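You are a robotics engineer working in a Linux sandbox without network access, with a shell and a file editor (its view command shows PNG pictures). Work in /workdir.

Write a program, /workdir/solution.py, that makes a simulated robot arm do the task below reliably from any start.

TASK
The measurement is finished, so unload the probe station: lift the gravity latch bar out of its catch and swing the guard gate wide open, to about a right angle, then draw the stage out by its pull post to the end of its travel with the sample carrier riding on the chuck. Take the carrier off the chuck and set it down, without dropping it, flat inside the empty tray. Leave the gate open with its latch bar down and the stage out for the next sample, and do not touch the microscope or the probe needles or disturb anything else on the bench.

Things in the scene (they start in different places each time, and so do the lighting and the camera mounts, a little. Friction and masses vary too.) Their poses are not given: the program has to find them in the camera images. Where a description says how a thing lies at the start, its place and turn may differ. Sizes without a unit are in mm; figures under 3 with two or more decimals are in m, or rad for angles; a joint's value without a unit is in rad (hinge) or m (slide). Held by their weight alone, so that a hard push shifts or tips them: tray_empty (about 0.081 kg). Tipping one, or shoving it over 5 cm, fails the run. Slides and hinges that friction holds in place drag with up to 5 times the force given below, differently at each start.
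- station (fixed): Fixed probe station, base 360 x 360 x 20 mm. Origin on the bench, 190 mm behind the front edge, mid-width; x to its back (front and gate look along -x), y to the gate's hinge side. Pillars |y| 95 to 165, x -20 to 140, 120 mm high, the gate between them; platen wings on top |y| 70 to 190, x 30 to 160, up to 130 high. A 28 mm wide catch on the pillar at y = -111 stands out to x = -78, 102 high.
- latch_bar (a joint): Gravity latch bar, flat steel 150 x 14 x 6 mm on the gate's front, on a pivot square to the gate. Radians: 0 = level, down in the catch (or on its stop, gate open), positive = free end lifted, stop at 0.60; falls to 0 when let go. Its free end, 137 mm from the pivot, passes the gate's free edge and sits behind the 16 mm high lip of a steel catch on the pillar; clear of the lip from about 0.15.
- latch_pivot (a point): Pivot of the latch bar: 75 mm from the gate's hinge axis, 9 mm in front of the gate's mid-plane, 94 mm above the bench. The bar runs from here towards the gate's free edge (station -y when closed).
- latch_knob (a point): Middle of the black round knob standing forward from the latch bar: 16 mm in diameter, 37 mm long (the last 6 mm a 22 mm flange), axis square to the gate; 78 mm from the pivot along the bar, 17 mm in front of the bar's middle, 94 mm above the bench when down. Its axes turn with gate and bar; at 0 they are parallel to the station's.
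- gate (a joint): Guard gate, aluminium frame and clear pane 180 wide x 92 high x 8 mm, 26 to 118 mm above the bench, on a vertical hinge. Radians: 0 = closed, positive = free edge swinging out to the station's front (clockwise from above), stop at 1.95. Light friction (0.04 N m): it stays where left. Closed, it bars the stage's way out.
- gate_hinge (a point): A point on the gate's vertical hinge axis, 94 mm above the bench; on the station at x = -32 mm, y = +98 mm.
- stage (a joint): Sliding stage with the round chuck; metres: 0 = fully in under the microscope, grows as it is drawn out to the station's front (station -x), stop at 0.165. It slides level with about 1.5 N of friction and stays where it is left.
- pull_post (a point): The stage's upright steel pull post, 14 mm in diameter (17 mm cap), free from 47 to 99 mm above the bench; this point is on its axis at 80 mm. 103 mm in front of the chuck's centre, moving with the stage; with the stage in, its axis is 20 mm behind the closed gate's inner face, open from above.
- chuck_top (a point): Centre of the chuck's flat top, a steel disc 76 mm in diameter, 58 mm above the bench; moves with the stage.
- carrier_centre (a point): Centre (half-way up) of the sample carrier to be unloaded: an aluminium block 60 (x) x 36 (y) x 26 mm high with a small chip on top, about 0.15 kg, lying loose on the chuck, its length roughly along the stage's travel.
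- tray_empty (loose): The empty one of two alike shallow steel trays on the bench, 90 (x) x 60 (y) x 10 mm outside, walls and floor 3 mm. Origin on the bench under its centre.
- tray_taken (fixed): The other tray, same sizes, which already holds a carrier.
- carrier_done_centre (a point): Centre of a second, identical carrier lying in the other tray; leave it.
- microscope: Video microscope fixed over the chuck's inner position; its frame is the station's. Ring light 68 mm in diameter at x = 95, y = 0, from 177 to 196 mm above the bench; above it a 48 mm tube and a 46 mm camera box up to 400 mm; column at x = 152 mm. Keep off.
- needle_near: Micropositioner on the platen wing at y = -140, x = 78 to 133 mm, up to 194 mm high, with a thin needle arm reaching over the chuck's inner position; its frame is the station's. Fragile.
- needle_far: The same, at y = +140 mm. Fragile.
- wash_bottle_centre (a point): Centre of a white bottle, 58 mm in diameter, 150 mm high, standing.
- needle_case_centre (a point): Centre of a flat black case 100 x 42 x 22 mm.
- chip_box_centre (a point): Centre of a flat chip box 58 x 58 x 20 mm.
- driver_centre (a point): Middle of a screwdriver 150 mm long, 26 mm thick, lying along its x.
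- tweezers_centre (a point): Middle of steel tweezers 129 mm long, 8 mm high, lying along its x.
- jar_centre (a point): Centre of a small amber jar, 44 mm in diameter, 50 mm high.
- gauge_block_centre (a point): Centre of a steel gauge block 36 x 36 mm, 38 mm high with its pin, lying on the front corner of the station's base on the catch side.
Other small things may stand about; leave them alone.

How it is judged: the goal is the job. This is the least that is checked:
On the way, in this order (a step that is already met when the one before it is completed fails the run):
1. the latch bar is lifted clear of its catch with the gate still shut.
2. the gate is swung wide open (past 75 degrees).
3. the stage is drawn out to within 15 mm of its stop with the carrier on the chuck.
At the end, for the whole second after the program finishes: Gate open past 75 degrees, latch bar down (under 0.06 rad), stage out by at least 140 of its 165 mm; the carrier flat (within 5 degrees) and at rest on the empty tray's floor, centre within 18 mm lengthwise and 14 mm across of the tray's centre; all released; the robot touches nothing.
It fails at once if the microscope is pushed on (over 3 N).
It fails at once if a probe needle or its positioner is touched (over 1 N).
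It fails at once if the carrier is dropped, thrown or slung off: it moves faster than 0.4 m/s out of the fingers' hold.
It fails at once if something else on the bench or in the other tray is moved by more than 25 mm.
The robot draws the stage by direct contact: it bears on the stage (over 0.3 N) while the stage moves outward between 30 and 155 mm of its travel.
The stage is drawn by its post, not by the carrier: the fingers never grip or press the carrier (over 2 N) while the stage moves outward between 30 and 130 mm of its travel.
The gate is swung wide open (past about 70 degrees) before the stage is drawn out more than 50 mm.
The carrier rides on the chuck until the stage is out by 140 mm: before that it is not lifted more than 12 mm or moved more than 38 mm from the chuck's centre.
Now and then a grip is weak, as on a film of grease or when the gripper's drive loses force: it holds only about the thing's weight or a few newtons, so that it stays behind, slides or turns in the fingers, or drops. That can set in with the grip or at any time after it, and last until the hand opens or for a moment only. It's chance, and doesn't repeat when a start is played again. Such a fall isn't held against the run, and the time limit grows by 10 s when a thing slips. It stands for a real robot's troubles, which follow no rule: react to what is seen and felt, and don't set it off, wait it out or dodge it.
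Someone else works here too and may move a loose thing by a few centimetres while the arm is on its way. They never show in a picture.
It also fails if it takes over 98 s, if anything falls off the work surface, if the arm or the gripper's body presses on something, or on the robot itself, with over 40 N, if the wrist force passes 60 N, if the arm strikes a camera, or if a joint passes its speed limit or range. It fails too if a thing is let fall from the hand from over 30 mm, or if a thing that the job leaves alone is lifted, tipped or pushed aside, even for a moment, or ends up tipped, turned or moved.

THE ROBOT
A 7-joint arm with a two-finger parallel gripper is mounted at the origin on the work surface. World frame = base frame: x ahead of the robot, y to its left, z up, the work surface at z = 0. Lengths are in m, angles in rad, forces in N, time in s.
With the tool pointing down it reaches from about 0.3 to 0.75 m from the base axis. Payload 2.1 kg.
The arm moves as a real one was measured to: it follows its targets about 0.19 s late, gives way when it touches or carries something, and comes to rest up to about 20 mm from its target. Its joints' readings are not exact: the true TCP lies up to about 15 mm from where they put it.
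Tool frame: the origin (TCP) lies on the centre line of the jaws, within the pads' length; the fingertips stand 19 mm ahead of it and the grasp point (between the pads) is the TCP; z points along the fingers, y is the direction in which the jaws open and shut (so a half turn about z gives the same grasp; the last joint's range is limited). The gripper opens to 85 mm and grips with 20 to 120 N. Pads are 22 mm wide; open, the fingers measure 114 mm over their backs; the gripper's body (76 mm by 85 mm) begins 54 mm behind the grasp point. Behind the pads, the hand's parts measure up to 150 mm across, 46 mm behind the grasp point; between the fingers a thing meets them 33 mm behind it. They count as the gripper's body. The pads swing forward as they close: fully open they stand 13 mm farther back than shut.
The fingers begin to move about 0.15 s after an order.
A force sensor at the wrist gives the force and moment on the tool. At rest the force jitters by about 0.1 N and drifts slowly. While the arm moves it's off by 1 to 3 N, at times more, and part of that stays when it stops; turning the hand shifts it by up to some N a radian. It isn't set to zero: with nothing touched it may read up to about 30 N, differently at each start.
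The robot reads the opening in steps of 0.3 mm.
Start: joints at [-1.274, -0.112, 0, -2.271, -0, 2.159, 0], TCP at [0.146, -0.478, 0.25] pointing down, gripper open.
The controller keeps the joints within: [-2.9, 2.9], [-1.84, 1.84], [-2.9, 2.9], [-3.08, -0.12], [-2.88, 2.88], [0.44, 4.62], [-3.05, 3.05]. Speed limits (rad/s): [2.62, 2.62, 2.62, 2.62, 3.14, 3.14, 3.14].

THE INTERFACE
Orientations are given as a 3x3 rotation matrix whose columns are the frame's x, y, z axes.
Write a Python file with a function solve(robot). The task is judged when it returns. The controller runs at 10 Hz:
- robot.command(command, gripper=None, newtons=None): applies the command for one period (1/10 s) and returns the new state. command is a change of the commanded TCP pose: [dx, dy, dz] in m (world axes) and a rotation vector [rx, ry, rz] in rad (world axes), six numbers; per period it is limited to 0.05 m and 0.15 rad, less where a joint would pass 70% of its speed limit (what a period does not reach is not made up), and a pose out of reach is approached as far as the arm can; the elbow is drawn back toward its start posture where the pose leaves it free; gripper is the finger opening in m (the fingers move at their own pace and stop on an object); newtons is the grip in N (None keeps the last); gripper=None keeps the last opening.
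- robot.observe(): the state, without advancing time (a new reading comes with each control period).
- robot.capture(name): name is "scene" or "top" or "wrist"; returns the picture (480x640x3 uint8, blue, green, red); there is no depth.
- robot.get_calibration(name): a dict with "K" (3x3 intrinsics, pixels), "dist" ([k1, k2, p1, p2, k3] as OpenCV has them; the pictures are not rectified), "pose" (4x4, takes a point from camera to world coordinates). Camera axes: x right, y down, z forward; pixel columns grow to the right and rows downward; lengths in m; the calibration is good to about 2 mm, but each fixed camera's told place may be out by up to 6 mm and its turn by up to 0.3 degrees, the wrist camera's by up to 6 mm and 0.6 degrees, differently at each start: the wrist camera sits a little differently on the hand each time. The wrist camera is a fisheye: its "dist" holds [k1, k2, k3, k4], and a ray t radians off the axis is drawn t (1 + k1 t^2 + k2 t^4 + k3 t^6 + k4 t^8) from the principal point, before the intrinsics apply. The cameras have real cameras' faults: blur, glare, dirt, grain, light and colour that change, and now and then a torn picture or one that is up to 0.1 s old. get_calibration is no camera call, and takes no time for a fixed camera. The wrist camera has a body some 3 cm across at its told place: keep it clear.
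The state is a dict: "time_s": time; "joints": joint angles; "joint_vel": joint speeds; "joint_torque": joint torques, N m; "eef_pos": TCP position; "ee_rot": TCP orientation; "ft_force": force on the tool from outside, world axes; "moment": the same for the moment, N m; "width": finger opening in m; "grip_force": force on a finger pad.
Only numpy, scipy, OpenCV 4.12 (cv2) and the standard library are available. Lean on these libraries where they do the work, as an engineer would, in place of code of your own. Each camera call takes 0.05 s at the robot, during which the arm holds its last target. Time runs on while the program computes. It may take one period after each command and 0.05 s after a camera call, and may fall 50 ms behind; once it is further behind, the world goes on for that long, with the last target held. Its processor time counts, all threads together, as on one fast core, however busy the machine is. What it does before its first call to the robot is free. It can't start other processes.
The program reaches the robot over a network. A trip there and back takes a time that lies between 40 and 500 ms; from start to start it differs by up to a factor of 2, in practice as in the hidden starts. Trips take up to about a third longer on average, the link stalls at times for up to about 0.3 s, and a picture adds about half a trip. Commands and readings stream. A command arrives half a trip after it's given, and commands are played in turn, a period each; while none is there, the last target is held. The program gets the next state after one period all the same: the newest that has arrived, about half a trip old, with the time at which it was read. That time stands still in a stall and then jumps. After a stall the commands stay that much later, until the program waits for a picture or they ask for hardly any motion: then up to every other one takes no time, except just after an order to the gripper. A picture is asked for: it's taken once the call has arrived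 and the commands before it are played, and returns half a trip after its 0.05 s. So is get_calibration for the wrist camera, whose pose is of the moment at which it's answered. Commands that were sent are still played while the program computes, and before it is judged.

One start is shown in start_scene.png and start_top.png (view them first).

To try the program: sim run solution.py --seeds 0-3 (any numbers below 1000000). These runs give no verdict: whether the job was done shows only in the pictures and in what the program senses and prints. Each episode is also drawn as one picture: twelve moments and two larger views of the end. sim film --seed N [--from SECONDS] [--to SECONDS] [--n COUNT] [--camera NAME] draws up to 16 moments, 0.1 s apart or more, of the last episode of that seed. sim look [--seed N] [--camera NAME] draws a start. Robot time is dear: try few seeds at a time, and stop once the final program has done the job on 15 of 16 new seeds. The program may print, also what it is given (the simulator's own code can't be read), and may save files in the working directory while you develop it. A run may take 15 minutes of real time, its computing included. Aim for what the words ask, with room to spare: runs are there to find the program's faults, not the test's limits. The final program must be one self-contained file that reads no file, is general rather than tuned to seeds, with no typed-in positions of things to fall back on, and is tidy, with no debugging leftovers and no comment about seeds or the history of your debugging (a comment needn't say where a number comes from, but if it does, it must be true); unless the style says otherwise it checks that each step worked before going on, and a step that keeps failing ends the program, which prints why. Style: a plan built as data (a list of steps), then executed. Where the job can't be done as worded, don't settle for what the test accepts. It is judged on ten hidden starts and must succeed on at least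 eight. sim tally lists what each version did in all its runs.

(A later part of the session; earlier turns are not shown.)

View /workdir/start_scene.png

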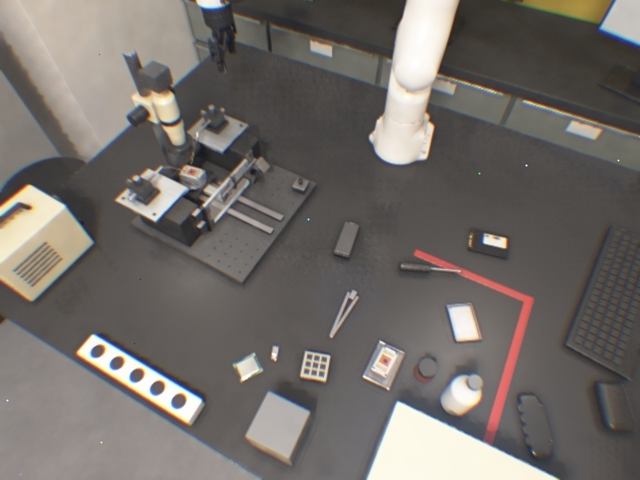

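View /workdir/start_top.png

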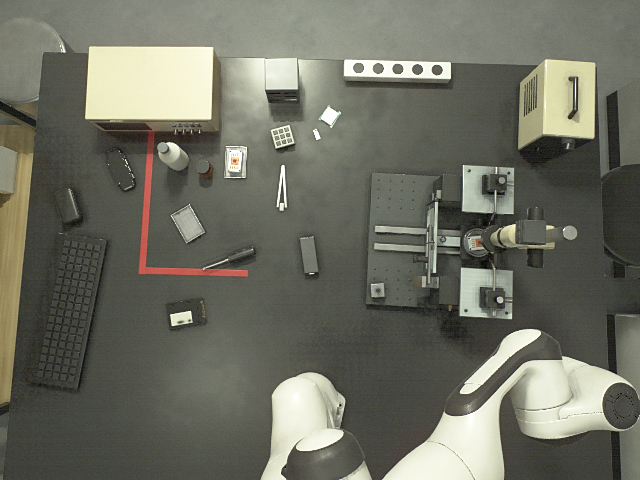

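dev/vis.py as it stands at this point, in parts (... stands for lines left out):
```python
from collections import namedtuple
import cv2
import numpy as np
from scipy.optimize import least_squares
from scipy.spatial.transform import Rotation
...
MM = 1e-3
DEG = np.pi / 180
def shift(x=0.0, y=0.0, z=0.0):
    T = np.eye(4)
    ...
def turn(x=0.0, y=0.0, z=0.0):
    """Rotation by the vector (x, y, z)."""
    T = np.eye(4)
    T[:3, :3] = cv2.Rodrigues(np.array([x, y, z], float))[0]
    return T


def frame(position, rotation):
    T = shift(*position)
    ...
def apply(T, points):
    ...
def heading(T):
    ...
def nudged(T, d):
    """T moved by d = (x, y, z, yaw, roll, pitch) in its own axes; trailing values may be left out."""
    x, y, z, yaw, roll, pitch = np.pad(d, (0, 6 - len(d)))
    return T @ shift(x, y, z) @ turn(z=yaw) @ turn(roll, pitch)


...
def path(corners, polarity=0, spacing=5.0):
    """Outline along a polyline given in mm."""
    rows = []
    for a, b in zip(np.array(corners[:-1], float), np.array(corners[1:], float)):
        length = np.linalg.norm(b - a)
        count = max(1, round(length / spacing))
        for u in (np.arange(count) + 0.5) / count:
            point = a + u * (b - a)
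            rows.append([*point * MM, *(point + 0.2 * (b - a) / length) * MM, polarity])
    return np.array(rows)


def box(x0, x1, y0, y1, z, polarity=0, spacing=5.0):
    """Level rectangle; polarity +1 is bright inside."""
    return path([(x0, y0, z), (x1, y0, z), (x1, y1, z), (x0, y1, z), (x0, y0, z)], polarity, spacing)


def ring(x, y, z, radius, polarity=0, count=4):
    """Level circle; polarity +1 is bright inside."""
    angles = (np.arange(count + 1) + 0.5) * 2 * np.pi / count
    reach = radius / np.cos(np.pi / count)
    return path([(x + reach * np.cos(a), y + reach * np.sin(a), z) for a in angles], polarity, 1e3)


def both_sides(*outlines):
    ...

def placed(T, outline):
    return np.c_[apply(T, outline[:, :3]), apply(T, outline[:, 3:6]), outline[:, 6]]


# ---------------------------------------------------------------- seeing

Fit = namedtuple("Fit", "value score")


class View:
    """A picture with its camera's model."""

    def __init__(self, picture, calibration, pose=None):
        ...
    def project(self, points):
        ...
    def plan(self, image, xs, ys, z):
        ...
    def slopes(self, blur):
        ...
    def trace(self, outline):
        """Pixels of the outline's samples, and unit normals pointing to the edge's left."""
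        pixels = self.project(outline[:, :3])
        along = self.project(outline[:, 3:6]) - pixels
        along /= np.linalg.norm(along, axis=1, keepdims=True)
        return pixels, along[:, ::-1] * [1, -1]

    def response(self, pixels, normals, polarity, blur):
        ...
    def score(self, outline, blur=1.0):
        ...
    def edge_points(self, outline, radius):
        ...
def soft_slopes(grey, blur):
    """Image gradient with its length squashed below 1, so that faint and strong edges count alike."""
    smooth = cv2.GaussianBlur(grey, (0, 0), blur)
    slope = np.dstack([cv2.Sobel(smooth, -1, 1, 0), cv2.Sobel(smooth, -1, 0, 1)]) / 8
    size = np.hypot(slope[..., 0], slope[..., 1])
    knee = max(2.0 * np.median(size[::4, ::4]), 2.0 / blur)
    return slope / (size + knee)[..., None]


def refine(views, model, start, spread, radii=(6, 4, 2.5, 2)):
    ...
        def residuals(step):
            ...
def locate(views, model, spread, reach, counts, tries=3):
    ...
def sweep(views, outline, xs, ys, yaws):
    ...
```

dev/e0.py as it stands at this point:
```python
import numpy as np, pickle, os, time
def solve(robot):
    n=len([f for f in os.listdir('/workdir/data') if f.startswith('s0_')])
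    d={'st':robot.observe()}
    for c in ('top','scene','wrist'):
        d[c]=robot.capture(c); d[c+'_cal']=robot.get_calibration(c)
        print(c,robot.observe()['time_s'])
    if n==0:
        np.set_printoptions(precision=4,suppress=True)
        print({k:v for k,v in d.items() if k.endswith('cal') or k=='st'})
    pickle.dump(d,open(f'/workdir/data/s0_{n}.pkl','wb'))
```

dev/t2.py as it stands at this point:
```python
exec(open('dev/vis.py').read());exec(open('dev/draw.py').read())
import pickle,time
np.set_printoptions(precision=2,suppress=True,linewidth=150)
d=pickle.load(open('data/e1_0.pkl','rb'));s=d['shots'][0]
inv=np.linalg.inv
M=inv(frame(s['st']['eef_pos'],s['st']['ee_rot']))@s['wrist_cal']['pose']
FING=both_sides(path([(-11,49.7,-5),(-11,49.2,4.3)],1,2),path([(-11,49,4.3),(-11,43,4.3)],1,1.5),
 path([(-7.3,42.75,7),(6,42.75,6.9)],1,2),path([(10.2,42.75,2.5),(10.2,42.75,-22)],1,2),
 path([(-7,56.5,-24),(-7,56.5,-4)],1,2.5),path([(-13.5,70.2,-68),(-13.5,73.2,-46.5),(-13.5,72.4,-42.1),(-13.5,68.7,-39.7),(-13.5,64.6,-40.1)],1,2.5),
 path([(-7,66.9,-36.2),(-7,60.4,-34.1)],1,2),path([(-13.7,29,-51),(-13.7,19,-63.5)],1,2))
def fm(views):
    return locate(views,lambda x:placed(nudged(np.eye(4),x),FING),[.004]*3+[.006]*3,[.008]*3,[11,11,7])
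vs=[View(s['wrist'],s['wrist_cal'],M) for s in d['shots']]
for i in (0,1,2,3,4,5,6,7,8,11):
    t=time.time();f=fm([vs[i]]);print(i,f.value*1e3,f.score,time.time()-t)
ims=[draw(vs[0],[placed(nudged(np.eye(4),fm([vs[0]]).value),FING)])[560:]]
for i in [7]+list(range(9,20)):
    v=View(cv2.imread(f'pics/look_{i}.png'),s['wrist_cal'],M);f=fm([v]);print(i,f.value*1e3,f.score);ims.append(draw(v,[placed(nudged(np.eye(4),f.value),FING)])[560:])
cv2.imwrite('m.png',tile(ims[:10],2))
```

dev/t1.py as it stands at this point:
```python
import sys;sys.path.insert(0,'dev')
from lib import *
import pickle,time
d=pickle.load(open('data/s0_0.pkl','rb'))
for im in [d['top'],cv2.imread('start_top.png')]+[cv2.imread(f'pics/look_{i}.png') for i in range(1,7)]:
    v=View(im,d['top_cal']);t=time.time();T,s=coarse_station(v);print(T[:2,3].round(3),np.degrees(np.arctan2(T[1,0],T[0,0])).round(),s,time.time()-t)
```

```bash
cd /workdir; cat > solution.py <<'E'
"""Unload the probe station: open the gate, draw the stage, put the carrier in the empty tray.

The fixed cameras say roughly where things are. The wrist camera, calibrated against the fingers it
sees, then measures each thing from close by, so that errors in the joint readings cancel. Things are
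found by fitting outlines to the edges in a picture. The job itself is the list PLAN at the end.
"""
from collections import Counter, namedtuple

import cv2
import numpy as np
from numpy.linalg import inv, norm
from scipy.ndimage import maximum_filter
from scipy.optimize import least_squares
from scipy.spatial.transform import Rotation

cv2.setNumThreads(1)
MM = 1e-3
DEG = np.pi / 180
PERIOD = 0.1


class StepFailed(Exception):
    """A step did not do what it should have."""


def require(condition, complaint):
    if not condition:
        raise StepFailed(complaint)


# ---------------------------------------------------------------- poses, as 4x4 matrices

def shift(x=0.0, y=0.0, z=0.0):
    T = np.eye(4)
    T[:3, 3] = x, y, z
    return T


def turn(x=0.0, y=0.0, z=0.0):
    """Rotation by the vector (x, y, z)."""
    T = np.eye(4)
    T[:3, :3] = cv2.Rodrigues(np.array([x, y, z], float))[0]
    return T


def frame(position, rotation):
    T = shift(*position)
    T[:3, :3] = rotation
    return T


def apply(T, points):
    return np.asarray(points) @ T[:3, :3].T + T[:3, 3]


def heading(T):
    return np.arctan2(T[1, 0], T[0, 0])


def bearing(T):
    return np.arctan2(T[1, 3], T[0, 3])


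def wrap(angle):
    return (angle + np.pi) % (2 * np.pi) - np.pi


def at_height(T, z):
    return shift(z=z - T[2, 3]) @ T


def nudged(T, d):
    """T moved by d = (x, y, z, yaw, roll, pitch) in its own axes; trailing values may be left out."""
    x, y, z, yaw, roll, pitch = [*d, 0, 0, 0, 0, 0][:6]
    return T @ shift(x, y, z) @ turn(z=yaw) @ turn(roll, pitch)


def difference(A, B):
    """Translation and rotation vector, in world axes, that take pose A to pose B."""
    return np.r_[B[:3, 3] - A[:3, 3], Rotation.from_matrix(B[:3, :3] @ A[:3, :3].T).as_rotvec()]


def displaced(T, d):
    """The pose that differs from T by d, as difference() gives it."""
    return frame(T[:3, 3] + d[:3], turn(*d[3:])[:3, :3] @ T[:3, :3])


# ---------------------------------------------------------------- outlines
# An outline is an array of samples along edges. A row holds a point, a point just further along the
# edge, and the polarity (+1: brighter on the left as the camera sees it, -1: darker there, 0: either).

def path(corners, polarity=0, spacing=5.0):
    """Outline along a polyline given in mm."""
    rows = []
    for a, b in zip(np.array(corners[:-1], float), np.array(corners[1:], float)):
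        length = norm(b - a)
        count = max(1, round(length / spacing))
        for u in (np.arange(count) + 0.5) / count:
            point = a + u * (b - a)
            rows.append([*point * MM, *(point + 0.2 * (b - a) / length) * MM, polarity])
    return np.array(rows)


def box(x0, x1, y0, y1, z, polarity=0, spacing=5.0):
    """Level rectangle; polarity +1 is bright inside."""
    return path([(x0, y0, z), (x1, y0, z), (x1, y1, z), (x0, y1, z), (x0, y0, z)], polarity, spacing)


def ring(x, y, z, radius, polarity=0, count=4):
    """Level circle; polarity +1 is bright inside."""
    angles = (np.arange(count + 1) + 0.5) * 2 * np.pi / count
    reach = radius / np.cos(np.pi / count)
    return path([(x + reach * np.cos(a), y + reach * np.sin(a), z) for a in angles], polarity, np.inf)


def both_sides(*outlines):
    """The outlines together with their mirror image in y."""
    half = np.vstack(outlines)
    return np.vstack([half, half * [1, -1, 1, 1, -1, 1, -1]])


def placed(T, outline):
    return np.c_[apply(T, outline[:, :3]), apply(T, outline[:, 3:6]), outline[:, 6]]


# Sizes come from the task's description or were measured in wrist pictures.
OPEN_FINGERS = both_sides(  # tool frame
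    path([(-11, 49.7, -5), (-11, 49.2, 4.3)], 0, 2),
    path([(-11, 49, 4.3), (-11, 43, 4.3)], 0, 1.5),
    path([(-7.3, 42.75, 7), (6, 42.75, 6.9)], 0, 2),
    path([(10.2, 42.75, 2.5), (10.2, 42.75, -22)], 0, 2),
    path([(-7, 56.5, -24), (-7, 56.5, -4)], 1, 2.5),
    path([(-7, 66.9, -36.2), (-7, 60.4, -34.1)], 1, 2),
    path([(-13.5, 70.2, -68), (-13.5, 73.2, -46.5), (-13.5, 72.4, -42.1), (-13.5, 68.7, -39.7),
          (-13.5, 64.6, -40.1)], 1, 2.5))
RAILS = both_sides(
    path([(-55, 32, 29), (-176, 32, 29)], 1),
    path([(-176, 32, 29), (-176, 16, 29)], 1, 2),
    path([(-176, 16, 29), (-55, 16, 29)], 1))
STATION_FROM_AFAR = np.vstack([both_sides(box(30, 160, 70, 190, 130, 1)), RAILS])
STATION_BODY = both_sides(  # base plate, its holes, pillars
    path([(-190, 0, 20), (-190, 180, 20), (-60, 180, 20)], 0, 8),
    *[ring(x, y, 20, 2.8, -1) for x in (-170, -138, -106, -74) for y in (85, 110, 135, 160)],
    path([(-20, 95, 120), (-20, 165, 120), (15, 165, 120)]),
    path([(-20, 165, 30), (-20, 165, 120)], 0, 8))
GATE = np.vstack([  # origin on the bench under the hinge: top rail, latch bar, knob
    box(-4, 4, -182, -8, 118, 1, 4),
    box(-12, -6, -212, -70, 101, 1),
    path([(-14, -145, 94), (-37, -145, 94)], 0, 2),
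    path([(-14, -161, 94), (-37, -161, 94)], 0, 2)])
STAGE = np.vstack([ring(95, 0, 58, 38, 1, 60), ring(-8, 0, 99, 8.5, 0, 20)])  # chuck, cap of the post
CARRIER_COARSE = np.vstack([  # origin under the centre: top face, chip, die
    box(-30, 30, -18, 18, 26, 1, 4),
    box(-10.7, 10.7, -10.7, 10.7, 26, -1, 1.5),
    box(-4.2, 4.2, -4.2, 4.2, 26, -1, 2)])
CARRIER = np.vstack([  # with the screws and the rows of pads
    CARRIER_COARSE,
    *[ring(x, y, 26, 2.3, -1, 8) for x in (-26.5, 26.5) for y in (-14, 14)],
    *[box(x, x + 9.5, y - 1.4, y + 1.4, 26, -1) for x in (-23.5, 14) for y in (-10, -5, 0, 5, 10)]])
TRAY_COARSE = box(-45, 45, -30, 30, 10, 1, 2)
TRAY = np.vstack([TRAY_COARSE, box(-42, 42, -27, 27, 10, -1, 5)])


# ---------------------------------------------------------------- seeing

Fit = namedtuple("Fit", "value score")


def soft_slopes(grey, blur):
    """Image gradient with its length squashed below 1, so that faint and strong edges count alike."""
    smooth = cv2.GaussianBlur(grey, (0, 0), blur)
    slope = np.dstack([cv2.Sobel(smooth, -1, 1, 0), cv2.Sobel(smooth, -1, 0, 1)]) / 8
    size = np.hypot(slope[..., 0], slope[..., 1])
    knee = max(2.0 * np.median(size[::4, ::4]), 2.0 / blur)
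    return slope / (size + knee)[..., None]


class View:
    """A picture with its camera's model. Only its top `rows` rows are used."""

    def __init__(self, picture, calibration, pose, rows=None):
        self.picture = picture[:rows]
        self.calibration = calibration
        self.pose = np.array(pose, float)
        # Blue counts most: the carrier's orange chip and gold pads are dark in it.
        self.grey = self.picture.astype(np.float32) @ np.float32([0.5, 0.35, 0.15])
        self._slopes = {}

    def project(self, points):
        K, dist = np.asarray(self.calibration["K"]), np.asarray(self.calibration["dist"])
        c = (points - self.pose[:3, 3]) @ self.pose[:3, :3]
        if len(dist) == 4:
            r = np.hypot(c[..., 0], c[..., 1]) + 1e-12
            t = np.arctan2(r, c[..., 2])
            xy = c[..., :2] * (t * np.polyval([*dist[::-1], 1], t * t) / r)[..., None]
        else:
            k1, k2, p1, p2, k3 = dist
            x, y = c[..., 0] / c[..., 2], c[..., 1] / c[..., 2]
            r2 = np.minimum(x * x + y * y, 1.5)
            gain = np.polyval([k3, k2, k1, 1], r2)
            xy = np.stack([x * gain + 2 * p1 * x * y + p2 * (r2 + 2 * x * x),
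                           y * gain + 2 * p2 * x * y + p1 * (r2 + 2 * y * y)], -1)
        return xy * K.diagonal()[:2] + K[:2, 2]

    def plan(self, image, origin, xs, ys, z):
        """The image as it falls on a grid at height z in the frame origin."""
        X, Y = np.meshgrid(xs, ys)
        pixels = self.project(apply(origin, np.dstack([X, Y, np.full_like(X, z)])))
        return cv2.remap(image, pixels.astype(np.float32), None, cv2.INTER_LINEAR,
                         borderMode=cv2.BORDER_REPLICATE)

    def trace(self, outline):
        """Pixels of the outline's samples, and unit normals pointing to the edge's left."""
        pixels = self.project(outline[:, :3])
        along = self.project(outline[:, 3:6]) - pixels
        return pixels, along[:, ::-1] * [1, -1] / norm(along, axis=1, keepdims=True)

    def response(self, pixels, normals, polarity, blur):
        """How well the picture shows an edge at each of pixels[candidate, sample], from -1 to 1."""
        if blur not in self._slopes:
            self._slopes[blur] = soft_slopes(self.grey, blur)
        slope = cv2.remap(self._slopes[blur], pixels.astype(np.float32), None, cv2.INTER_LINEAR)
        across = slope[..., 0] * normals[:, 0] + slope[..., 1] * normals[:, 1]
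        along = slope[..., 0] * normals[:, 1] - slope[..., 1] * normals[:, 0]
        return np.where(polarity == 0, np.abs(across) - np.abs(along), across * polarity)

    def score(self, outline, blur=1.0):
        """Mean response of the part of the outline that lies in the picture."""
        pixels, normals = self.trace(outline)
        inside = ((pixels >= 0) & (pixels < self.grey.shape[::-1])).all(1).sum()
        total = self.response(pixels[None], normals, outline[:, 6], blur).sum()
        return total / max(inside, 0.4 * len(outline))

    def edge_gaps(self, outline, radius):
        """For each sample: its pixel and normal, the way to the likeliest edge, and a weight."""
        pixels, normals = self.trace(outline)
        offsets = np.linspace(-radius, radius, 25)
        profile = self.response(pixels + offsets[:, None, None] * normals, normals, outline[:, 6], 1.0)
        best = (profile * (1 - 0.3 * (offsets[:, None] / radius) ** 2)).argmax(0)
        weight = profile[best, np.arange(len(best))].clip(0) * (np.abs(offsets[best]) < radius)
        return pixels, normals, offsets[best], weight


def refine(views, model, start, spread):
    """Fit the parameters of model (parameters -> outline) to the edges near it.

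    spread says how far each parameter is expected to lie from zero.
    """
    spread, value = np.array(spread, float), np.array(start, float)
    for radius in (6, 4, 2.5, 2):
        outline = model(value)
        moved = np.array([model(value + 1e-3 * row)[:, :3] for row in np.diag(spread)])
        rows = []
        for view in views:
            pixels, normals, gap, weight = view.edge_gaps(outline, radius)
            rows.append(np.c_[gap, weight, ((view.project(moved) - pixels) * normals).sum(2).T / 1e-3])
        table = np.vstack(rows)

        def residuals(step):
            miss = (table[:, 2:] @ step - table[:, 0]) / (0.3 * radius)
            robust = np.sign(miss) * np.sqrt(np.log1p(miss ** 2))
            return np.r_[0.5 * table[:, 1] * robust, value / spread + step]

        value = value + spread * least_squares(residuals, np.zeros(len(value)), method="lm", xtol=1e-3).x
    return Fit(value, np.mean([view.score(model(value)) for view in views]))


def best(fits):
    return max(fits, key=lambda fit: fit.score, default=Fit(None, -1.0))


def locate(views, model, spread, reach, counts):
    """Try a grid (+-reach, counts) of small changes to the leading parameters; refine the best few."""
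    axes = [np.linspace(-r, r, n) for r, n in zip(reach, counts)]
    grid = np.stack(np.meshgrid(*axes, indexing="ij"), -1).reshape(-1, len(axes)).astype(np.float32)
    basis = np.eye(len(spread))[:len(axes)]
    outline = model(np.zeros(len(spread)))
    scores = np.zeros(len(grid))
    for view in views:
        pixels, normals = view.trace(outline)
        slopes = np.array([view.project(model(1e-4 * row)[:, :3]) - pixels for row in basis]) / 1e-4
        shifted = np.float32(pixels) + np.tensordot(grid, np.float32(slopes), 1)
        scores += view.response(shifted, np.float32(normals), outline[:, 6], 2.5).mean(1)
    return best(refine(views, model, grid[np.ravel_multi_index(peak, counts)] @ basis, spread)
                for peak in peaks(scores.reshape(counts), 3, 3))


def peaks(scores, size, count):
    """Indices of the highest local maxima."""
    found = np.argwhere(scores == maximum_filter(scores, size))
    return [tuple(found[i]) for i in np.argsort(-scores[tuple(found.T)])[:count]]


def read_joint(view, model, values):
    """The value of a hinge or slide; model(value) is the outline of what it moves."""
    scores = np.array([view.score(model(value), 2.5) for value in values])
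    fit = best(refine([view], lambda x: model(x[0]), [values[peak]], [np.ptp(values)])
               for peak in peaks(scores, 3, 3))
    return Fit(fit.value[0], fit.score)


def sweep(views, outline, origin, reach, cell, yaws, count):
    """The likeliest poses of a thing that stands on the plane of origin, within reach of it."""
    xs = np.arange(-reach, reach, cell)
    half = int(norm(outline[:, :2], axis=1).max() / cell) + 2
    wide = xs[0] + cell * np.arange(-half, len(xs) + half)
    scores = np.zeros((len(yaws), len(xs), len(xs)), np.float32)
    for z in np.unique(outline[:, 2]):
        plans = [view.plan(cv2.blur(view.grey, (3, 3)), origin, wide, wide, z) for view in views]
        slope = np.mean([soft_slopes(plan, 0.8) for plan in plans], 0)
        for score, yaw in zip(scores, yaws):
            part = placed(turn(z=yaw), outline[outline[:, 2] == z])
            along = part[:, 3:5] - part[:, :2]
            left = along[:, ::-1] * [-1, 1] / norm(along, axis=1, keepdims=True)
            column, row = np.rint(part[:, :2] / cell).astype(int).T + half
            template = np.zeros((2 * half + 1, 2 * half + 1, 2), np.float32)
            np.add.at(template, (row, column), left * part[:, 6:])
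            score += cv2.matchTemplate(slope, template, cv2.TM_CCORR)
    return [origin @ shift(xs[i], xs[j]) @ turn(z=yaws[k]) for k, j, i in peaks(scores, (5, 9, 9), count)]


def fit_pose(views, outline, guess, spread):
    fit = refine(views, lambda d: placed(nudged(guess, d), outline), np.zeros(len(spread)), spread)
    return Fit(nudged(guess, fit.value), fit.score)


HALF_TURN = np.arange(-90, 90, 6) * DEG


def see_mount(pictures, calibration, told):
    """The wrist camera's pose in the tool frame, from where it sees the open fingers."""
    views = [View(picture, calibration, told) for picture in pictures]
    fit = locate(views, lambda d: placed(nudged(np.eye(4), d), OPEN_FINGERS),
                 [4 * MM] * 3 + [0.35 * DEG] * 3, [9 * MM] * 3, (13, 13, 7))
    return Fit(inv(nudged(np.eye(4), fit.value)) @ told, fit.score)


def see_station_from_afar(top):
    guesses = sweep([top], STATION_FROM_AFAR, shift(x=0.4), 0.6, 8 * MM, np.arange(0, 360, 5) * DEG, 4)
    return best(fit_pose([top], STATION_FROM_AFAR, guess, [0.02, 0.02, 3 * MM, 0.1]) for guess in guesses)


def see_station(view, guess, reach):
    middle = shift(-0.08, 0, 0.05)
    outline = placed(inv(middle), np.vstack([STATION_BODY, RAILS]))
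    count = 2 * round(reach / (4 * MM)) + 1
    fit = locate([view], lambda d: placed(nudged(guess @ middle, d), outline),
                 [0.015] * 3 + [0.03, 0.015, 0.015], [reach, reach, reach / 2, 0.025], (count, count, 5, 3))
    return Fit(nudged(guess @ middle, fit.value) @ inv(middle), fit.score)


def see_trays(views):
    """Fits of the empty tray and of the taken one, which shows an orange chip."""
    guesses = sweep(views, TRAY_COARSE, shift(x=0.4), 0.55, 4 * MM, HALF_TURN, 6)
    empty, taken = [], []
    for guess in guesses:
        fit = fit_pose(views, TRAY_COARSE, guess, [0.01, 0.01, 2 * MM, 0.1])
        (taken if orangeness(views, fit.value) > 25 else empty).append(fit)
    return best(empty), best(taken)


def orangeness(views, tray):
    """By how many grey levels the reddest patch over the tray's middle stands out."""
    xs, ys = np.arange(-34, 35, 2) * MM, np.arange(-18, 19, 2) * MM
    amounts = []
    for view in views:
        patch = cv2.blur(np.float32(view.plan(view.picture, tray, xs, ys, 29 * MM)), (7, 7))
        red = patch[..., 2] - patch[..., 0]
        amounts.append(red.max() - np.percentile(red, 20))
    return np.mean(amounts)


def tallness(views, place):
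    """How strongly all the views show something tall and light, such as the bottle, near place."""
    xs = np.arange(-40, 41, 4) * MM
    layers = []
    for view in views:
        bench = cv2.medianBlur(np.uint8(view.grey), 91).astype(np.float32) + 10
        contrast = (cv2.blur(view.grey, (5, 5)) + 10) / bench - 1
        layers += [view.plan(contrast, shift(*place[:2]), xs, xs, z) for z in (0.04, 0.07, 0.1)]
    return max(0.0, np.min(layers, 0).max())


def see_tray(view, guess):
    guesses = sweep([view], TRAY_COARSE, guess, 0.075, 2 * MM, np.arange(-32, 33, 4) * DEG, 4)
    return best(fit_pose([view], TRAY, g, [0.01, 0.01, 4 * MM, 0.1]) for g in guesses)


def see_carrier(view, supports, reach, spread, not_near=None):
    """The carrier, within reach of the origin of one of the supports' planes."""
    guesses = [guess for support in supports
               for guess in sweep([view], CARRIER_COARSE, support, reach, 2 * MM, HALF_TURN, 3)
               if not_near is None or norm((guess - not_near)[:2, 3]) > 0.04]
    return best(fit_pose([view], CARRIER, guess, spread) for guess in guesses)


def see_carrier_in_hand(view, hand, held):
    """The carrier's pose in the tool frame; between the pads it can only slide and pitch."""
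    def pose(d):
        return held @ shift(d[0], 0, d[1] + 0.02) @ turn(y=d[2]) @ shift(z=-0.02)

    fit = locate([view], lambda d: placed(hand @ pose(d), CARRIER), [4 * MM, 3 * MM, 0.05],
                 [0.012, 0.012, 0.25], (13, 9, 7))
    return Fit(pose(fit.value), fit.score)


# ---------------------------------------------------------------- moving

class Arm:
    """Follows a goal pose, and learns the bias that makes up for the arm's friction and sag."""

    LEVER = np.array([1, 1, 1, 0.15, 0.15, 0.15])  # weighs metres against radians
    BIAS_LIMIT = np.array([0.025] * 3 + [0.05] * 3)
    LAG = 6  # periods that a command may take to show in the readings
    IN_AIR = np.eye(6)
    HELD = np.zeros((6, 6))

    def __init__(self, robot):
        self.robot = robot
        self.state = robot.observe()
        self.goal = self.sent = self.pose
        self.bias = np.zeros(6)
        self.recent = [self.goal]

    @property
    def pose(self):
        return frame(self.state["eef_pos"], self.state["ee_rot"])

    @property
    def force(self):
        return np.array(self.state["ft_force"])

    @property
    def width(self):
        return self.state["width"]

    @staticmethod
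    def only(direction):
        """Freedom to move along one direction alone."""
        axis = np.r_[direction, 0, 0, 0]
        return np.outer(axis, axis)

    def tick(self, goal, free=HELD, **gripper):
        """One period. The bias is learned in the free directions, from how far off its path the arm is."""
        self.goal = goal
        self.recent = self.recent[-self.LAG:] + [goal]
        if free.any():
            pose = self.pose
            errors = np.array([difference(pose, past) for past in self.recent])
            errors = np.linspace(errors[:-1], errors[1:], 12).reshape(-1, 6)
            error = errors[norm(errors * self.LEVER, axis=1).argmin()]
            self.bias = np.clip(self.bias + 0.2 * free @ error, -self.BIAS_LIMIT, self.BIAS_LIMIT)
        target = displaced(goal, self.bias)
        self.state = self.robot.command(difference(self.sent, target), **gripper)
        self.sent = target

    def follow(self, route, seconds, free=IN_AIR, until=None):
        """Run smoothly along route(0..1). Returns whether until() cut it short."""
        for u in np.linspace(0, 1, int(seconds / PERIOD) + 2)[1:]:
            self.tick(route(u * u * (3 - 2 * u)), free)
            if until and until():
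                return True
        return False

    def move(self, *poses, speed=0.2, free=IN_AIR, until=None):
        """Go through the poses in straight lines, turning the way that the last joint allows."""
        legs = []
        for start, end in zip((self.goal, *poses), poses):
            spin = wrap(heading(end) - heading(start))
            last_joint = self.state["joints"][6] + bearing(end) - bearing(start) - spin
            if abs(last_joint) > 3.4:
                spin += np.sign(last_joint) * 2 * np.pi
            legs.append((start, spin, difference(displaced(start, [0, 0, 0, 0, 0, spin]), end)))
        times = np.cumsum([0] + [max(norm(d[:3]) / speed, (abs(spin) + norm(d[3:])) / 0.8, 0.01)
                                 for _, spin, d in legs])

        def route(u):
            place = np.interp(u * times[-1], times, range(len(times)))
            index = min(int(place), len(legs) - 1)
            start, spin, d = legs[index]
            part = place - index
            return displaced(displaced(start, [0, 0, 0, 0, 0, part * spin]), part * d)

        return self.follow(route, times[-1] + 0.3, free, until)

    def settle(self, tolerance, free=IN_AIR, until=None, seconds=2.0):
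        """Stay until the goal is reached in the free directions. Returns whether until() cut it short."""
        close = 0
        for _ in range(int(seconds / PERIOD)):
            self.tick(self.goal, free)
            if until and until():
                return True
            close = close + 1 if norm(free @ difference(self.pose, self.goal) * self.LEVER) < tolerance else 0
            if close == 2:
                break
        return False

    def come_to_rest(self):
        for count in range(20):
            self.tick(self.goal)
            if count >= 3 and np.abs(self.state["joint_vel"]).max() < 0.008:
                break

    def relax(self):
        """Stop pushing: stay where the hand is."""
        self.bias = np.zeros(6)
        self.recent = [self.pose]
        self.tick(self.pose)

    def order_fingers(self, width, newtons=None):
        self.tick(self.goal, gripper=width, newtons=newtons)

    def set_fingers(self, width, newtons=None):
        """Move the fingers and wait until they have stopped."""
        self.order_fingers(width, newtons)
        readings = {}
        for count in range(25):
            self.tick(self.goal)
            readings[self.state["time_s"]] = self.width
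            if count >= 4 and len(readings) >= 5 and np.ptp(list(readings.values())[-3:]) < 0.5 * MM:
                break

    def pushed(self, newtons):
        """A test for the force having changed by newtons from what it is now."""
        before = self.force
        return lambda: norm(self.force - before) > newtons


# ---------------------------------------------------------------- the job

DOWN = turn(x=np.pi)  # tool pointing down, the camera on the -x side
FULLY_OPEN = 0.085
HINGE = shift(-0.032, 0.098)
KNOB_ARM = 0.078
LATCH_LIFT = 0.33
GATE_OPEN = 90 * DEG
STAGE_OUT = 0.165
CARRY_HEIGHT = 0.2  # the carrier passes over the bottle
CARRIER_GRIP = shift(z=0.028) @ DOWN  # the fingertips stay above the tray's walls
TRAY_FLOOR = shift(z=0.003)
SIDESTEPS = [(0, 0), (0, 0.05), (0, -0.05), (-0.05, 0)]  # other viewpoints, should glare hide a thing


class Job:
    """What is known of the scene, and the steps that act on it."""

    def __init__(self, robot):
        self.robot = robot
        self.arm = Arm(robot)
        self.wrist = robot.get_calibration("wrist")
        self.mount = self.told_mount = inv(self.arm.pose) @ self.wrist["pose"]
        self.fixed_views = []
        self.station = self.gate = self.travel = None
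        self.tray = self.taken_tray = None
        self.tray_confirmed = False
        self.tray_measured = False
        self.carrier = self.held = None
        self.carrier_astray = False

    # ---- looking

    def picture(self, camera):
        """The median of three pictures, which removes a torn one and some grain."""
        a, b, c = (self.robot.capture(camera) for _ in range(3))
        return np.maximum(np.minimum(a, b), np.minimum(np.maximum(a, b), c))

    def fixed_view(self, camera):
        calibration = self.robot.get_calibration(camera)
        return View(self.picture(camera), calibration, calibration["pose"])

    def wrist_view(self):
        self.arm.come_to_rest()
        picture = self.picture("wrist")
        self.arm.tick(self.arm.goal)
        return View(picture, self.wrist, self.arm.pose @ self.mount)

    def views_from(self, pose):
        """Wrist views from pose and then, if more are wanted, from beside it."""
        for x, y in SIDESTEPS:
            self.arm.move(pose @ shift(x, y))
            yield self.wrist_view()

    def past_carrier(self, view):
        """The part of a wrist view that the carrier in the hand leaves free."""
        corners = [(x, y, 0) for x in (-0.03, 0.03) for y in (-0.018, 0.018)]
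        rows = view.project(apply(self.arm.pose @ self.held, corners))[:, 1].min()
        return View(view.picture, view.calibration, view.pose, int(rows) - 4)

    def survey(self, reach=0.012):
        """Measure the station, its gate and its stage from above; returns the view."""
        for view in self.views_from(self.station @ shift(-0.06, 0, 0.205) @ DOWN):
            station = see_station(view, self.station, reach)
            gate = read_joint(view, lambda a: placed(station.value @ HINGE @ turn(z=-a), GATE),
                              np.arange(0, 1.96, 0.015))
            stage = read_joint(view, lambda s: placed(station.value @ shift(x=-s), STAGE),
                               np.arange(0, STAGE_OUT + 0.003, 0.002))
            if station.score > 0.25 and gate.score > 0.12 and stage.score > 0.15:
                self.station, self.gate, self.travel = station.value, gate.value, stage.value
                return view
        raise StepFailed("the wrist camera cannot make out the station")

    def find_station(self):
        fit = see_station_from_afar(self.fixed_view("top"))
        require(fit.score > 0.35, "the top camera shows no station")
        self.station = fit.value

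    def calibrate_wrist(self):
        """Sight the fingers against two backgrounds, on the way round the microscope."""
        first = self.picture("wrist")
        self.arm.move(self.station @ shift(-0.08, -0.19, 0.27) @ DOWN,
                      self.station @ shift(-0.12, 0, 0.22) @ DOWN)
        fit = see_mount([first, self.picture("wrist")], self.wrist, self.told_mount)
        require(fit.score > 0.15, "the wrist camera cannot make out the fingers")
        self.mount = fit.value

    def measure_station(self):
        self.survey(reach=0.028)

    # ---- gripping

    def reach_and_grip(self, grip, clearance, opening, size, newtons):
        """Come down on a thing `size` wide from `clearance` above the pose grip, and grip it."""
        self.arm.order_fingers(opening)
        self.arm.move(shift(z=clearance) @ grip)
        self.arm.settle(3 * MM)
        bumped = self.arm.pushed(8)
        require(not (self.arm.move(grip, speed=0.06, until=bumped) or self.arm.settle(2.5 * MM, until=bumped)),
                "the fingers met something on the way down")
        self.arm.set_fingers(0, newtons)
        require(size[0] < self.arm.width < size[1], f"the fingers closed to {self.arm.width / MM:.0f} mm")

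    def let_go(self, opening, height):
        self.arm.relax()
        self.arm.set_fingers(opening)
        self.arm.move(at_height(self.arm.goal, height), speed=0.12)

    def leave_station_part(self):
        self.let_go(0.042, self.station[2, 3] + 0.17)
        self.arm.order_fingers(FULLY_OPEN)

    def back_off_and_survey(self):
        self.leave_station_part()
        self.survey()

    def work(self, route, seconds, direction, tolerance, thing):
        """Move a gripped part of the station along route, then finish the way along direction."""
        gripped, strained = self.arm.width, self.arm.pushed(30)

        def slipped():
            return self.arm.width < gripped - 8 * MM

        def trouble():
            return slipped() or strained()

        if not self.arm.follow(route, seconds, Arm.HELD, trouble):
            self.arm.settle(tolerance, Arm.only(direction), trouble, seconds=1.5)
        require(not slipped(), f"the {thing} slipped from the fingers")
        require(not strained(), f"the {thing} resists")

    # ---- the gate

    def knob_grip(self, gate, latch, lean):
        """The hand on the knob's flange, leaning towards the hinge by lean."""
        knob = shift(-0.038, -0.075 - KNOB_ARM * np.cos(latch), 0.094 + KNOB_ARM * np.sin(latch))
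        return self.station @ HINGE @ turn(z=-gate) @ knob @ turn(x=-lean) @ shift(z=0.003) @ DOWN

    def first_lean(self):
        """Leaning keeps the last joint within its range where the gate is already far open."""
        return LATCH_LIFT * np.clip(self.gate / GATE_OPEN, 0, 1)

    def grip_knob(self):
        self.reach_and_grip(self.knob_grip(self.gate, 0, self.first_lean()), 0.055, 0.042, (0.013, 0.026), 25)

    def lift_latch(self):
        low, lean = self.arm.pose[2, 3], self.first_lean()
        self.work(lambda u: self.knob_grip(self.gate, u * LATCH_LIFT, lean + u * (LATCH_LIFT - lean)),
                  1.2, self.station[:3, 2], 3 * MM, "knob")
        require(self.arm.pose[2, 3] - low > 0.018, "the latch bar did not rise")

    def swing_gate(self):
        sweep_angle = GATE_OPEN - self.gate
        self.work(lambda u: self.knob_grip(self.gate + u * sweep_angle, LATCH_LIFT, LATCH_LIFT),
                  0.8 + 2 * abs(sweep_angle), self.station[:3, 1], 3 * MM, "knob")

    def lower_latch(self):
        self.work(lambda u: self.knob_grip(GATE_OPEN, (1 - u) * LATCH_LIFT, LATCH_LIFT),
                  1.0, self.station[:3, 2], 4 * MM, "knob")
        self.leave_station_part()

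    def check_gate(self):
        self.survey()
        require(self.gate > 82 * DEG, f"the gate stands at {self.gate / DEG:.0f} degrees")

    # ---- the stage

    def post_grip(self, travel):
        """The hand on the post, leaning away from the microscope."""
        return self.station @ shift(-0.008 - travel, 0, 0.092) @ turn(y=-12 * DEG) @ DOWN

    def grip_post(self):
        self.reach_and_grip(self.post_grip(self.travel), 0.045, 0.042, (0.011, 0.021), 60)

    def draw_stage(self):
        way = STAGE_OUT + 2 * MM - self.travel
        self.work(lambda u: self.post_grip(self.travel + u * way), 0.8 + way / 0.075,
                  self.station[:3, 0], 3 * MM, "post")
        self.leave_station_part()

    def check_stage(self):
        self.survey()
        require(self.travel > STAGE_OUT - 6 * MM, f"the stage is out by {self.travel / MM:.0f} mm")

    # ---- the carrier

    def find_tray(self):
        self.fixed_views = [self.fixed_view("top"), self.fixed_view("scene")]
        empty, taken = see_trays(self.fixed_views)
        require(empty.score > 0.35, "the fixed cameras show no empty tray")
        self.tray, self.taken_tray = at_height(empty.value, self.station[2, 3]), taken.value

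    def better_way_round(self, pose):
        """pose, or pose turned half round: within the last joint's range, the camera clear of tall things."""
        def cost(option):
            hand = option @ CARRIER_GRIP
            last_joint = wrap(bearing(hand) - heading(hand))
            return (10 * (abs(last_joint) > 2.8) + 0.05 * abs(last_joint - self.arm.state["joints"][6])
                    + tallness(self.fixed_views, (hand @ self.mount)[:3, 3]))

        return min(pose, pose @ turn(z=np.pi), key=cost)

    def find_carrier(self):
        if self.carrier_astray:
            self.carrier = self.better_way_round(self.search_for_carrier())
            return
        chuck = self.station @ shift(0.095 - self.travel, 0, 0.058)
        for view in self.views_from(chuck @ shift(z=0.105) @ DOWN):
            fit = see_carrier(view, [chuck], 0.04, [0.01, 0.01, 1.5 * MM, 0.1])
            if fit.score > 0.25:
                self.carrier = fit.value
                return
        raise StepFailed("no carrier to be seen on the chuck")

    def search_for_carrier(self):
        """Look for the carrier round the place where it left the hand, then measure it from nearer."""
        spread = [0.01, 0.01, 0.012, 0.1, 0.05, 0.05]
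        last_seen = shift(*self.carrier[:2, 3], self.station[2, 3]) @ turn(z=heading(self.arm.goal))
        supports = [last_seen @ shift(z=z) for z in (0, 0.025, 0.058)]
        for view in self.views_from(last_seen @ shift(z=0.22) @ DOWN):
            fit = see_carrier(view, supports, 0.14, spread, self.taken_tray)
            if fit.score > 0.25:
                break
        else:
            raise StepFailed("the carrier is nowhere to be seen lying chip up")
        rough = shift(*fit.value[:3, 3]) @ turn(z=heading(self.better_way_round(fit.value)))
        for view in self.views_from(at_height(rough @ DOWN, CARRY_HEIGHT - 0.02)):
            fit = see_carrier(view, [rough], 0.03, spread)
            if fit.score > 0.25:
                return shift(*fit.value[:3, 3]) @ turn(z=heading(fit.value))
        raise StepFailed("the carrier cannot be made out from nearer")

    def grip_carrier(self):
        grip = self.carrier @ CARRIER_GRIP
        self.reach_and_grip(grip, max(0.04, self.arm.goal[2, 3] - grip[2, 3] - 0.03), 0.06, (0.032, 0.04), 50)
        x, _, z = apply(inv(self.arm.pose), self.carrier[:3, 3])
        self.held = shift(x, 0, z) @ DOWN
        self.carrier_astray = True

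    def carrier_gone(self):
        if self.arm.width > 0.03:
            self.carrier = self.arm.pose @ self.held
        return self.arm.width <= 0.03

    def carry(self, *poses, speed=0.2):
        require(not self.arm.move(*poses, speed=speed, until=self.carrier_gone),
                "the carrier slipped from the fingers")

    def lift_carrier(self):
        self.carry(at_height(self.arm.goal, CARRY_HEIGHT), speed=0.1)

    def over_tray(self):
        """The hand's pose with the carrier on the tray's floor."""
        return self.tray @ TRAY_FLOOR @ inv(self.held)

    def measure_tray(self):
        """Carry the carrier over the tray, and see where the tray is now and how the carrier hangs."""
        if not self.tray_measured:
            self.tray = self.better_way_round(self.tray)
        viewpoint = at_height(self.tray @ shift(x=0.04) @ DOWN, CARRY_HEIGHT)
        for x, y in SIDESTEPS:
            self.carry(viewpoint @ shift(-x, 1.6 * y))
            view = self.wrist_view()
            require(not self.carrier_gone(), "the carrier slipped from the fingers")
            in_hand = see_carrier_in_hand(view, self.arm.pose, self.held)
            if in_hand.score > 0.25:
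                self.held = in_hand.value
            fit = see_tray(self.past_carrier(view), self.tray)
            if fit.score > 0.3:
                self.tray_confirmed = self.tray_measured and norm((fit.value - self.tray)[:2, 3]) < 4 * MM
                self.tray, self.tray_measured = fit.value, True
                return
        raise StepFailed("the wrist camera cannot make out the tray")

    def lower_carrier(self):
        """Come down to just over the tray, and see that it is still there."""
        self.carry(at_height(self.over_tray(), CARRY_HEIGHT - 0.01), shift(z=0.06) @ self.over_tray(), speed=0.12)
        view = self.wrist_view()
        require(not self.carrier_gone(), "the carrier slipped from the fingers")
        fit = fit_pose([self.past_carrier(view)], TRAY, self.tray, [4 * MM, 4 * MM, 2 * MM, 0.03])
        require(fit.score > 0.3 or self.tray_confirmed, "the tray is not where it was")
        if fit.score > 0.3:
            self.tray = fit.value

    def set_carrier_down(self):
        floor = self.over_tray()
        self.carry(shift(z=0.022) @ floor, speed=0.08)
        self.arm.settle(2.5 * MM)
        before = self.arm.force[2]

        def stopped():
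            return self.arm.force[2] - before > 3.5 or self.carrier_gone()

        sideways = np.diag([1.0, 1, 0, 1, 1, 1])
        touched = self.arm.move(shift(z=-0.014) @ floor, speed=0.02, free=sideways, until=stopped)
        if not touched:
            self.arm.settle(0, Arm.HELD, stopped, seconds=0.6)
        require(not self.carrier_gone(), "the carrier slipped from the fingers")
        high = self.arm.pose[2, 3] - floor[2, 3]
        require(high < 5 * MM or self.tray_confirmed, f"the carrier met something {high / MM:.0f} mm too high")
        self.let_go(0.052, CARRY_HEIGHT - 0.03)

    def check_carrier(self):
        floor = self.tray @ TRAY_FLOOR
        for view in self.views_from(self.arm.goal):
            tray = see_tray(view, self.tray)
            if tray.score > 0.3:
                floor = tray.value @ TRAY_FLOOR
            fit = see_carrier(view, [floor], 0.06, [0.01, 0.01, 4 * MM, 0.1, 0.05, 0.05], self.taken_tray)
            if fit.score > 0.25:
                corners = [(x, y, 0) for x in (-0.03, 0.03) for y in (-0.018, 0.018)]
                extent = np.abs(apply(inv(floor) @ fit.value, corners)).max(0)
                require(extent[0] < 0.044 and extent[1] < 0.029, "the carrier is not inside the tray's walls")
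                return
        raise StepFailed("no carrier to be seen in the tray")

    def recover_carrier(self):
        """Rise. Returns the step to go on from: with the carrier still in hand, the look at the tray."""
        if 0.032 < self.arm.width < 0.04:
            self.arm.relax()
            self.arm.move(at_height(self.arm.goal, CARRY_HEIGHT), speed=0.1)
            return "measure the tray"
        self.let_go(0.06, CARRY_HEIGHT)
        return "find the carrier"

    def recover_knob(self):
        self.back_off_and_survey()
        return "grip the knob"

    def recover_post(self):
        self.back_off_and_survey()
        return "grip the post"


# A step raises StepFailed when its check fails. Its recovery then makes the arm safe and names the
# step to go on from; without one, the step is simply tried again.
Step = namedtuple("Step", "name action recovery", defaults=[None])
TRIES = 3
PLAN = [
    Step("find the station", Job.find_station),
    Step("calibrate the wrist camera", Job.calibrate_wrist),
    Step("measure the station", Job.measure_station),
    Step("grip the knob", Job.grip_knob, Job.recover_knob),
    Step("lift the latch bar", Job.lift_latch, Job.recover_knob),
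    Step("swing the gate open", Job.swing_gate, Job.recover_knob),
    Step("lower the latch bar", Job.lower_latch, Job.recover_knob),
    Step("check the gate", Job.check_gate, Job.recover_knob),
    Step("grip the post", Job.grip_post, Job.recover_post),
    Step("draw the stage", Job.draw_stage, Job.recover_post),
    Step("check the stage", Job.check_stage, Job.recover_post),
    Step("find the empty tray", Job.find_tray),
    Step("find the carrier", Job.find_carrier),
    Step("grip the carrier", Job.grip_carrier, Job.recover_carrier),
    Step("lift the carrier", Job.lift_carrier, Job.recover_carrier),
    Step("measure the tray", Job.measure_tray, Job.recover_carrier),
    Step("lower the carrier", Job.lower_carrier, Job.recover_carrier),
    Step("set the carrier down", Job.set_carrier_down, Job.recover_carrier),
    Step("check the carrier", Job.check_carrier, Job.recover_carrier),
]


def solve(robot):
    job = Job(robot)
    names = [step.name for step in PLAN]
    failures = Counter()
    index = 0
    while index < len(PLAN):
        step = PLAN[index]
        try:
            step.action(job)
            index += 1
        except StepFailed as reason:
            failures[step.name] += 1
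            print(f"Could not {step.name}: {reason}.")
            try:
                if step.recovery:
                    index = names.index(step.recovery(job))
                require(failures[step.name] < TRIES, f"'{step.name}' failed {TRIES} times")
            except StepFailed as why:
                print(f"Giving up: {why}.")
                return
    print("Done: gate open, stage out, carrier in the tray.")
E
cat > dev/wrap.py <<'E'

# ---- dev instrumentation
import pickle as _pk, os as _os, time as _tm
_LOG=dict(states=[],calls=[],steps=[]);_NOW=[0]
def _w(name):
    f=globals()[name]
    def g(*a,**k):
        t=_tm.process_time();r=f(*a,**k);t=_tm.process_time()-t
        def c(x):
            if isinstance(x,View): return ('View',x.picture,x.calibration,x.pose)
            if isinstance(x,list): return [c(y) for y in x]
            return None if callable(x) else x
        rs=[r] if isinstance(r,Fit) else list(r)
        _LOG['calls'].append((name,_NOW[0],[c(x) for x in a],[tuple(x) for x in rs]))
        def d(v): return '-' if v is None else (f'{v:.4f}' if np.ndim(v)==0 else f'{(v[:3,3]*1e3).round(1)} {heading(v)/DEG:.1f}')
        print('    ',name,' | '.join(f'{d(x.value)} s={x.score:.2f}' for x in rs),f'{t:.2f}s');return r
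    globals()[name]=g
for _n in 'see_mount see_station_from_afar see_station see_trays see_tray see_carrier see_carrier_in_hand read_joint'.split(): _w(_n)
_fp=fit_pose
def fit_pose(v,o,g,s):
    r=_fp(v,o,g,s)
    if len(s)==4 and s[3]==.03:
        print('     low tray',((r.value-g)[:3,3]*1e3).round(1),round(r.score,2));_LOG['calls'].append(('low',_NOW[0],[('View',v[0].picture,v[0].calibration,v[0].pose),g],[tuple(r)]))
    return r
_tk=Arm.tick
def _tick(s,*a,**k):
    _tk(s,*a,**k);_NOW[0]=s.state['time_s'];_LOG['states'].append(dict(s.state,goal=s.goal,bias=s.bias.copy()))
Arm.tick=_tick
def _ws(st):
    def act(job):
        n=len(_LOG['states']);_LOG['steps'].append((st.name,n));_LOG['job']={k:v for k,v in vars(job).items() if k in('station','tray','held','mount','told_mount','carrier')}
        try: st.action(job)
        finally:
            a=job.arm;S=_LOG['states'][n:] or [a.state];f0=_LOG['states'][0]['ft_force'] if _LOG['states'] else a.force
            print(f"{a.state['time_s']:5.1f} {st.name}: err {(difference(a.goal,a.pose)[:3]*1e3).round(1)} w {a.width*1e3:.1f} g {a.state['grip_force']:.0f} Fmax {max(norm(s['ft_force']-f0) for s in S):.1f} q7 {max(abs(s['joints'][6]) for s in S):.2f}")
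    return Step(st.name,act,st.recovery)
PLAN=[_ws(s) for s in PLAN]
_solve=solve
def solve(robot):
    try: _solve(robot)
    finally:
        n=len([f for f in _os.listdir('/workdir/data') if f.startswith('r_')]);_pk.dump(_LOG,open(f'/workdir/data/r_{n}.pkl','wb'));print('log',n)
E
cat > dev/run.sh <<'E'
cd /workdir; cat solution.py dev/wrap.py > dev/try.py; sim run dev/try.py --seeds $1
E
cat > dev/t5.py <<'E'
exec(open('solution.py').read());exec(open('dev/draw.py').read())
import pickle,time
np.set_printoptions(precision=3,suppress=True,linewidth=150)
d=pickle.load(open('data/e1_0.pkl','rb'));s=d['shots'][0]
def T(f,*a):
    t=time.time();r=f(*a);print(f.__name__,round(time.time()-t,2),end=' ');return r
top=View(s['top'],s['top_cal'],s['top_cal']['pose']);sc=View(s['scene'],s['scene_cal'],s['scene_cal']['pose'])
f=T(see_station_from_afar,top);print(f.value[:3,3],heading(f.value)/DEG,f.score);S=f.value
e,t=T(see_trays,[top,sc]);print(e.value[:3,3],e.score,t.value[:3,3],t.score,orangeness([top,sc],e.value),orangeness([top,sc],t.value))
print([round(float(tallness([top,sc],np.array([x,.27]))),2) for x in np.arange(.4,.75,.03)])
M=inv(frame(s['st']['eef_pos'],s['st']['ee_rot']))@s['wrist_cal']['pose']
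f=T(see_mount,[s['wrist'],d['shots'][5]['wrist']],s['wrist_cal'],M);print((f.value-M)[:3,3],f.score);M=f.value
V=[View(s['wrist'],s['wrist_cal'],frame(s['st']['eef_pos'],s['st']['ee_rot'])@M) for s in d['shots']]
for i in (1,2,4):
    f=T(see_station,V[i],S,.028);print(f.value[:3,3],heading(f.value)/DEG,f.score)
    print(T(read_joint,V[i],lambda a: placed(f.value @ HINGE @ turn(z=-a), GATE),np.arange(0, 1.96, 0.015)))
    print(T(read_joint,V[i],lambda s: placed(f.value @ shift(x=-s), STAGE),np.arange(0, STAGE_OUT + 0.003, 0.002)))
    c=T(see_carrier,V[i],[f.value@shift(.095,0,.058)],.04,[0.01, 0.01, 1.5 * MM, 0.1]);print((inv(f.value)@c.value)[:3,3],c.score)
for g in (e,t):
    c=T(see_tray,V[11],g.value);print(c.value[:3,3],c.score)
c=T(see_carrier,V[11],[shift(.5,.2,z) for z in (0,.025,.058)],.14,[0.01, 0.01, 0.012, 0.1, 0.05, 0.05]);print(c.value[:3,3],c.score)
c=T(see_carrier,V[11],[shift(.5,.2,z) for z in (0,.025,.058)],.14,[0.01, 0.01, 0.012, 0.1, 0.05, 0.05],t.value);print(c.value[:3,3],c.score)
for im in [cv2.imread('start_top.png')]+[cv2.imread(f'pics/look_{i}.png') for i in range(1,7)]:
    v=View(im,s['top_cal'],s['top_cal']['pose']);f=see_station_from_afar(v);e,t=see_trays([v]);print(f.value[:3,3],round(f.score,2),[(x.value[:2,3],round(x.score,2),round(orangeness([v],x.value))) for x in (e,t) if x.value is not None])
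E
python3 dev/t5.py
```

```text
see_station_from_afar 0.5 [ 0.464 -0.201 -0.   ] -101.49243443650947 0.9331746136855583
see_trays 0.43 [0.437 0.377 0.005] 0.7348742515853373 [0.512 0.261 0.005] 0.5698590713299584 12.734695 81.48775
[0.01, 0.0, 0.0, 0.82, 0.85, 0.82, 0.51, 0.67, 0.66, 0.67, 0.21, 0.51]
see_mount 0.06 [-0.005  0.003  0.003] 0.6645767292421911
see_station 0.12 [ 0.465 -0.216  0.007] -102.34039984299528 0.7535075185386422
read_joint 0.03 Fit(value=np.float64(0.013858725743582911), score=np.float64(0.6143973476582621))
read_joint 0.02 Fit(value=np.float64(-0.0010185061794875513), score=np.float64(0.589305835534411))
see_carrier 0.05 [0.099 0.005 0.059] 0.6418493135403769
see_station 0.08 [ 0.466 -0.214  0.005] -102.07793872422624 0.7075466501829301
read_joint 0.03 Fit(value=np.float64(0.012715696179276172), score=np.float64(0.42951056178461977))
read_joint 0.02 Fit(value=np.float64(-0.001367193573586876), score=np.float64(0.29327608423017637))
see_carrier 0.06 [ 0.097 -0.02   0.058] 0.1729718992654093
see_station 0.08 [ 0.467 -0.214  0.006] -102.09624492004323 0.7307533510199364
read_joint 0.03 Fit(value=np.float64(0.014649711026423358), score=np.float64(0.5111514067073135))
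read_joint 0.02 Fit(value=np.float64(2.0499362047631663e-05), score=np.float64(0.6062533557928635))
see_carrier 0.06 [0.098 0.004 0.059] 0.7190816587832961
see_tray 0.07 [0.452 0.372 0.002] 0.5582804259194393
see_tray 0.06 [0.53  0.253 0.006] 0.8686797170830988
see_carrier 0.36 [0.524 0.254 0.011] 0.6880280408135665
see_carrier 0.27 [0.441 0.213 0.058] 0.14488953239230282
[ 0.434 -0.356 -0.006] 0.9 [(array([0.489, 0.319]), np.float64(0.9), 2), (array([0.658, 0.191]), np.float64(0.9), 88)]
[ 0.56  -0.182 -0.007] 0.89 [(array([0.465, 0.2  ]), np.float64(0.92), 1), (array([0.383, 0.322]), np.float64(0.88), 71)]
[ 0.51  -0.273 -0.008] 0.78 [(array([0.579, 0.351]), np.float64(0.86), 2), (array([0.609, 0.238]), np.float64(0.82), 85)]
[ 0.547 -0.312 -0.004] 0.89 [(array([0.593, 0.212]), np.float64(0.91), 14), (array([0.451, 0.4  ]), np.float64(0.84), 83)]
[ 0.443 -0.327 -0.006] 0.86 [(array([0.59 , 0.099]), np.float64(0.89), 2), (array([0.538, 0.235]), np.float64(0.89), 82)]
[ 0.597 -0.233 -0.005] 0.89 [(array([0.572, 0.267]), np.float64(0.91), 3), (array([0.461, 0.171]), np.float64(0.89), 64)]
[ 0.55  -0.264 -0.003] 0.83 [(array([0.398, 0.316]), np.float64(0.78), 11), (array([0.559, 0.26 ]), np.float64(0.78), 82)]
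```

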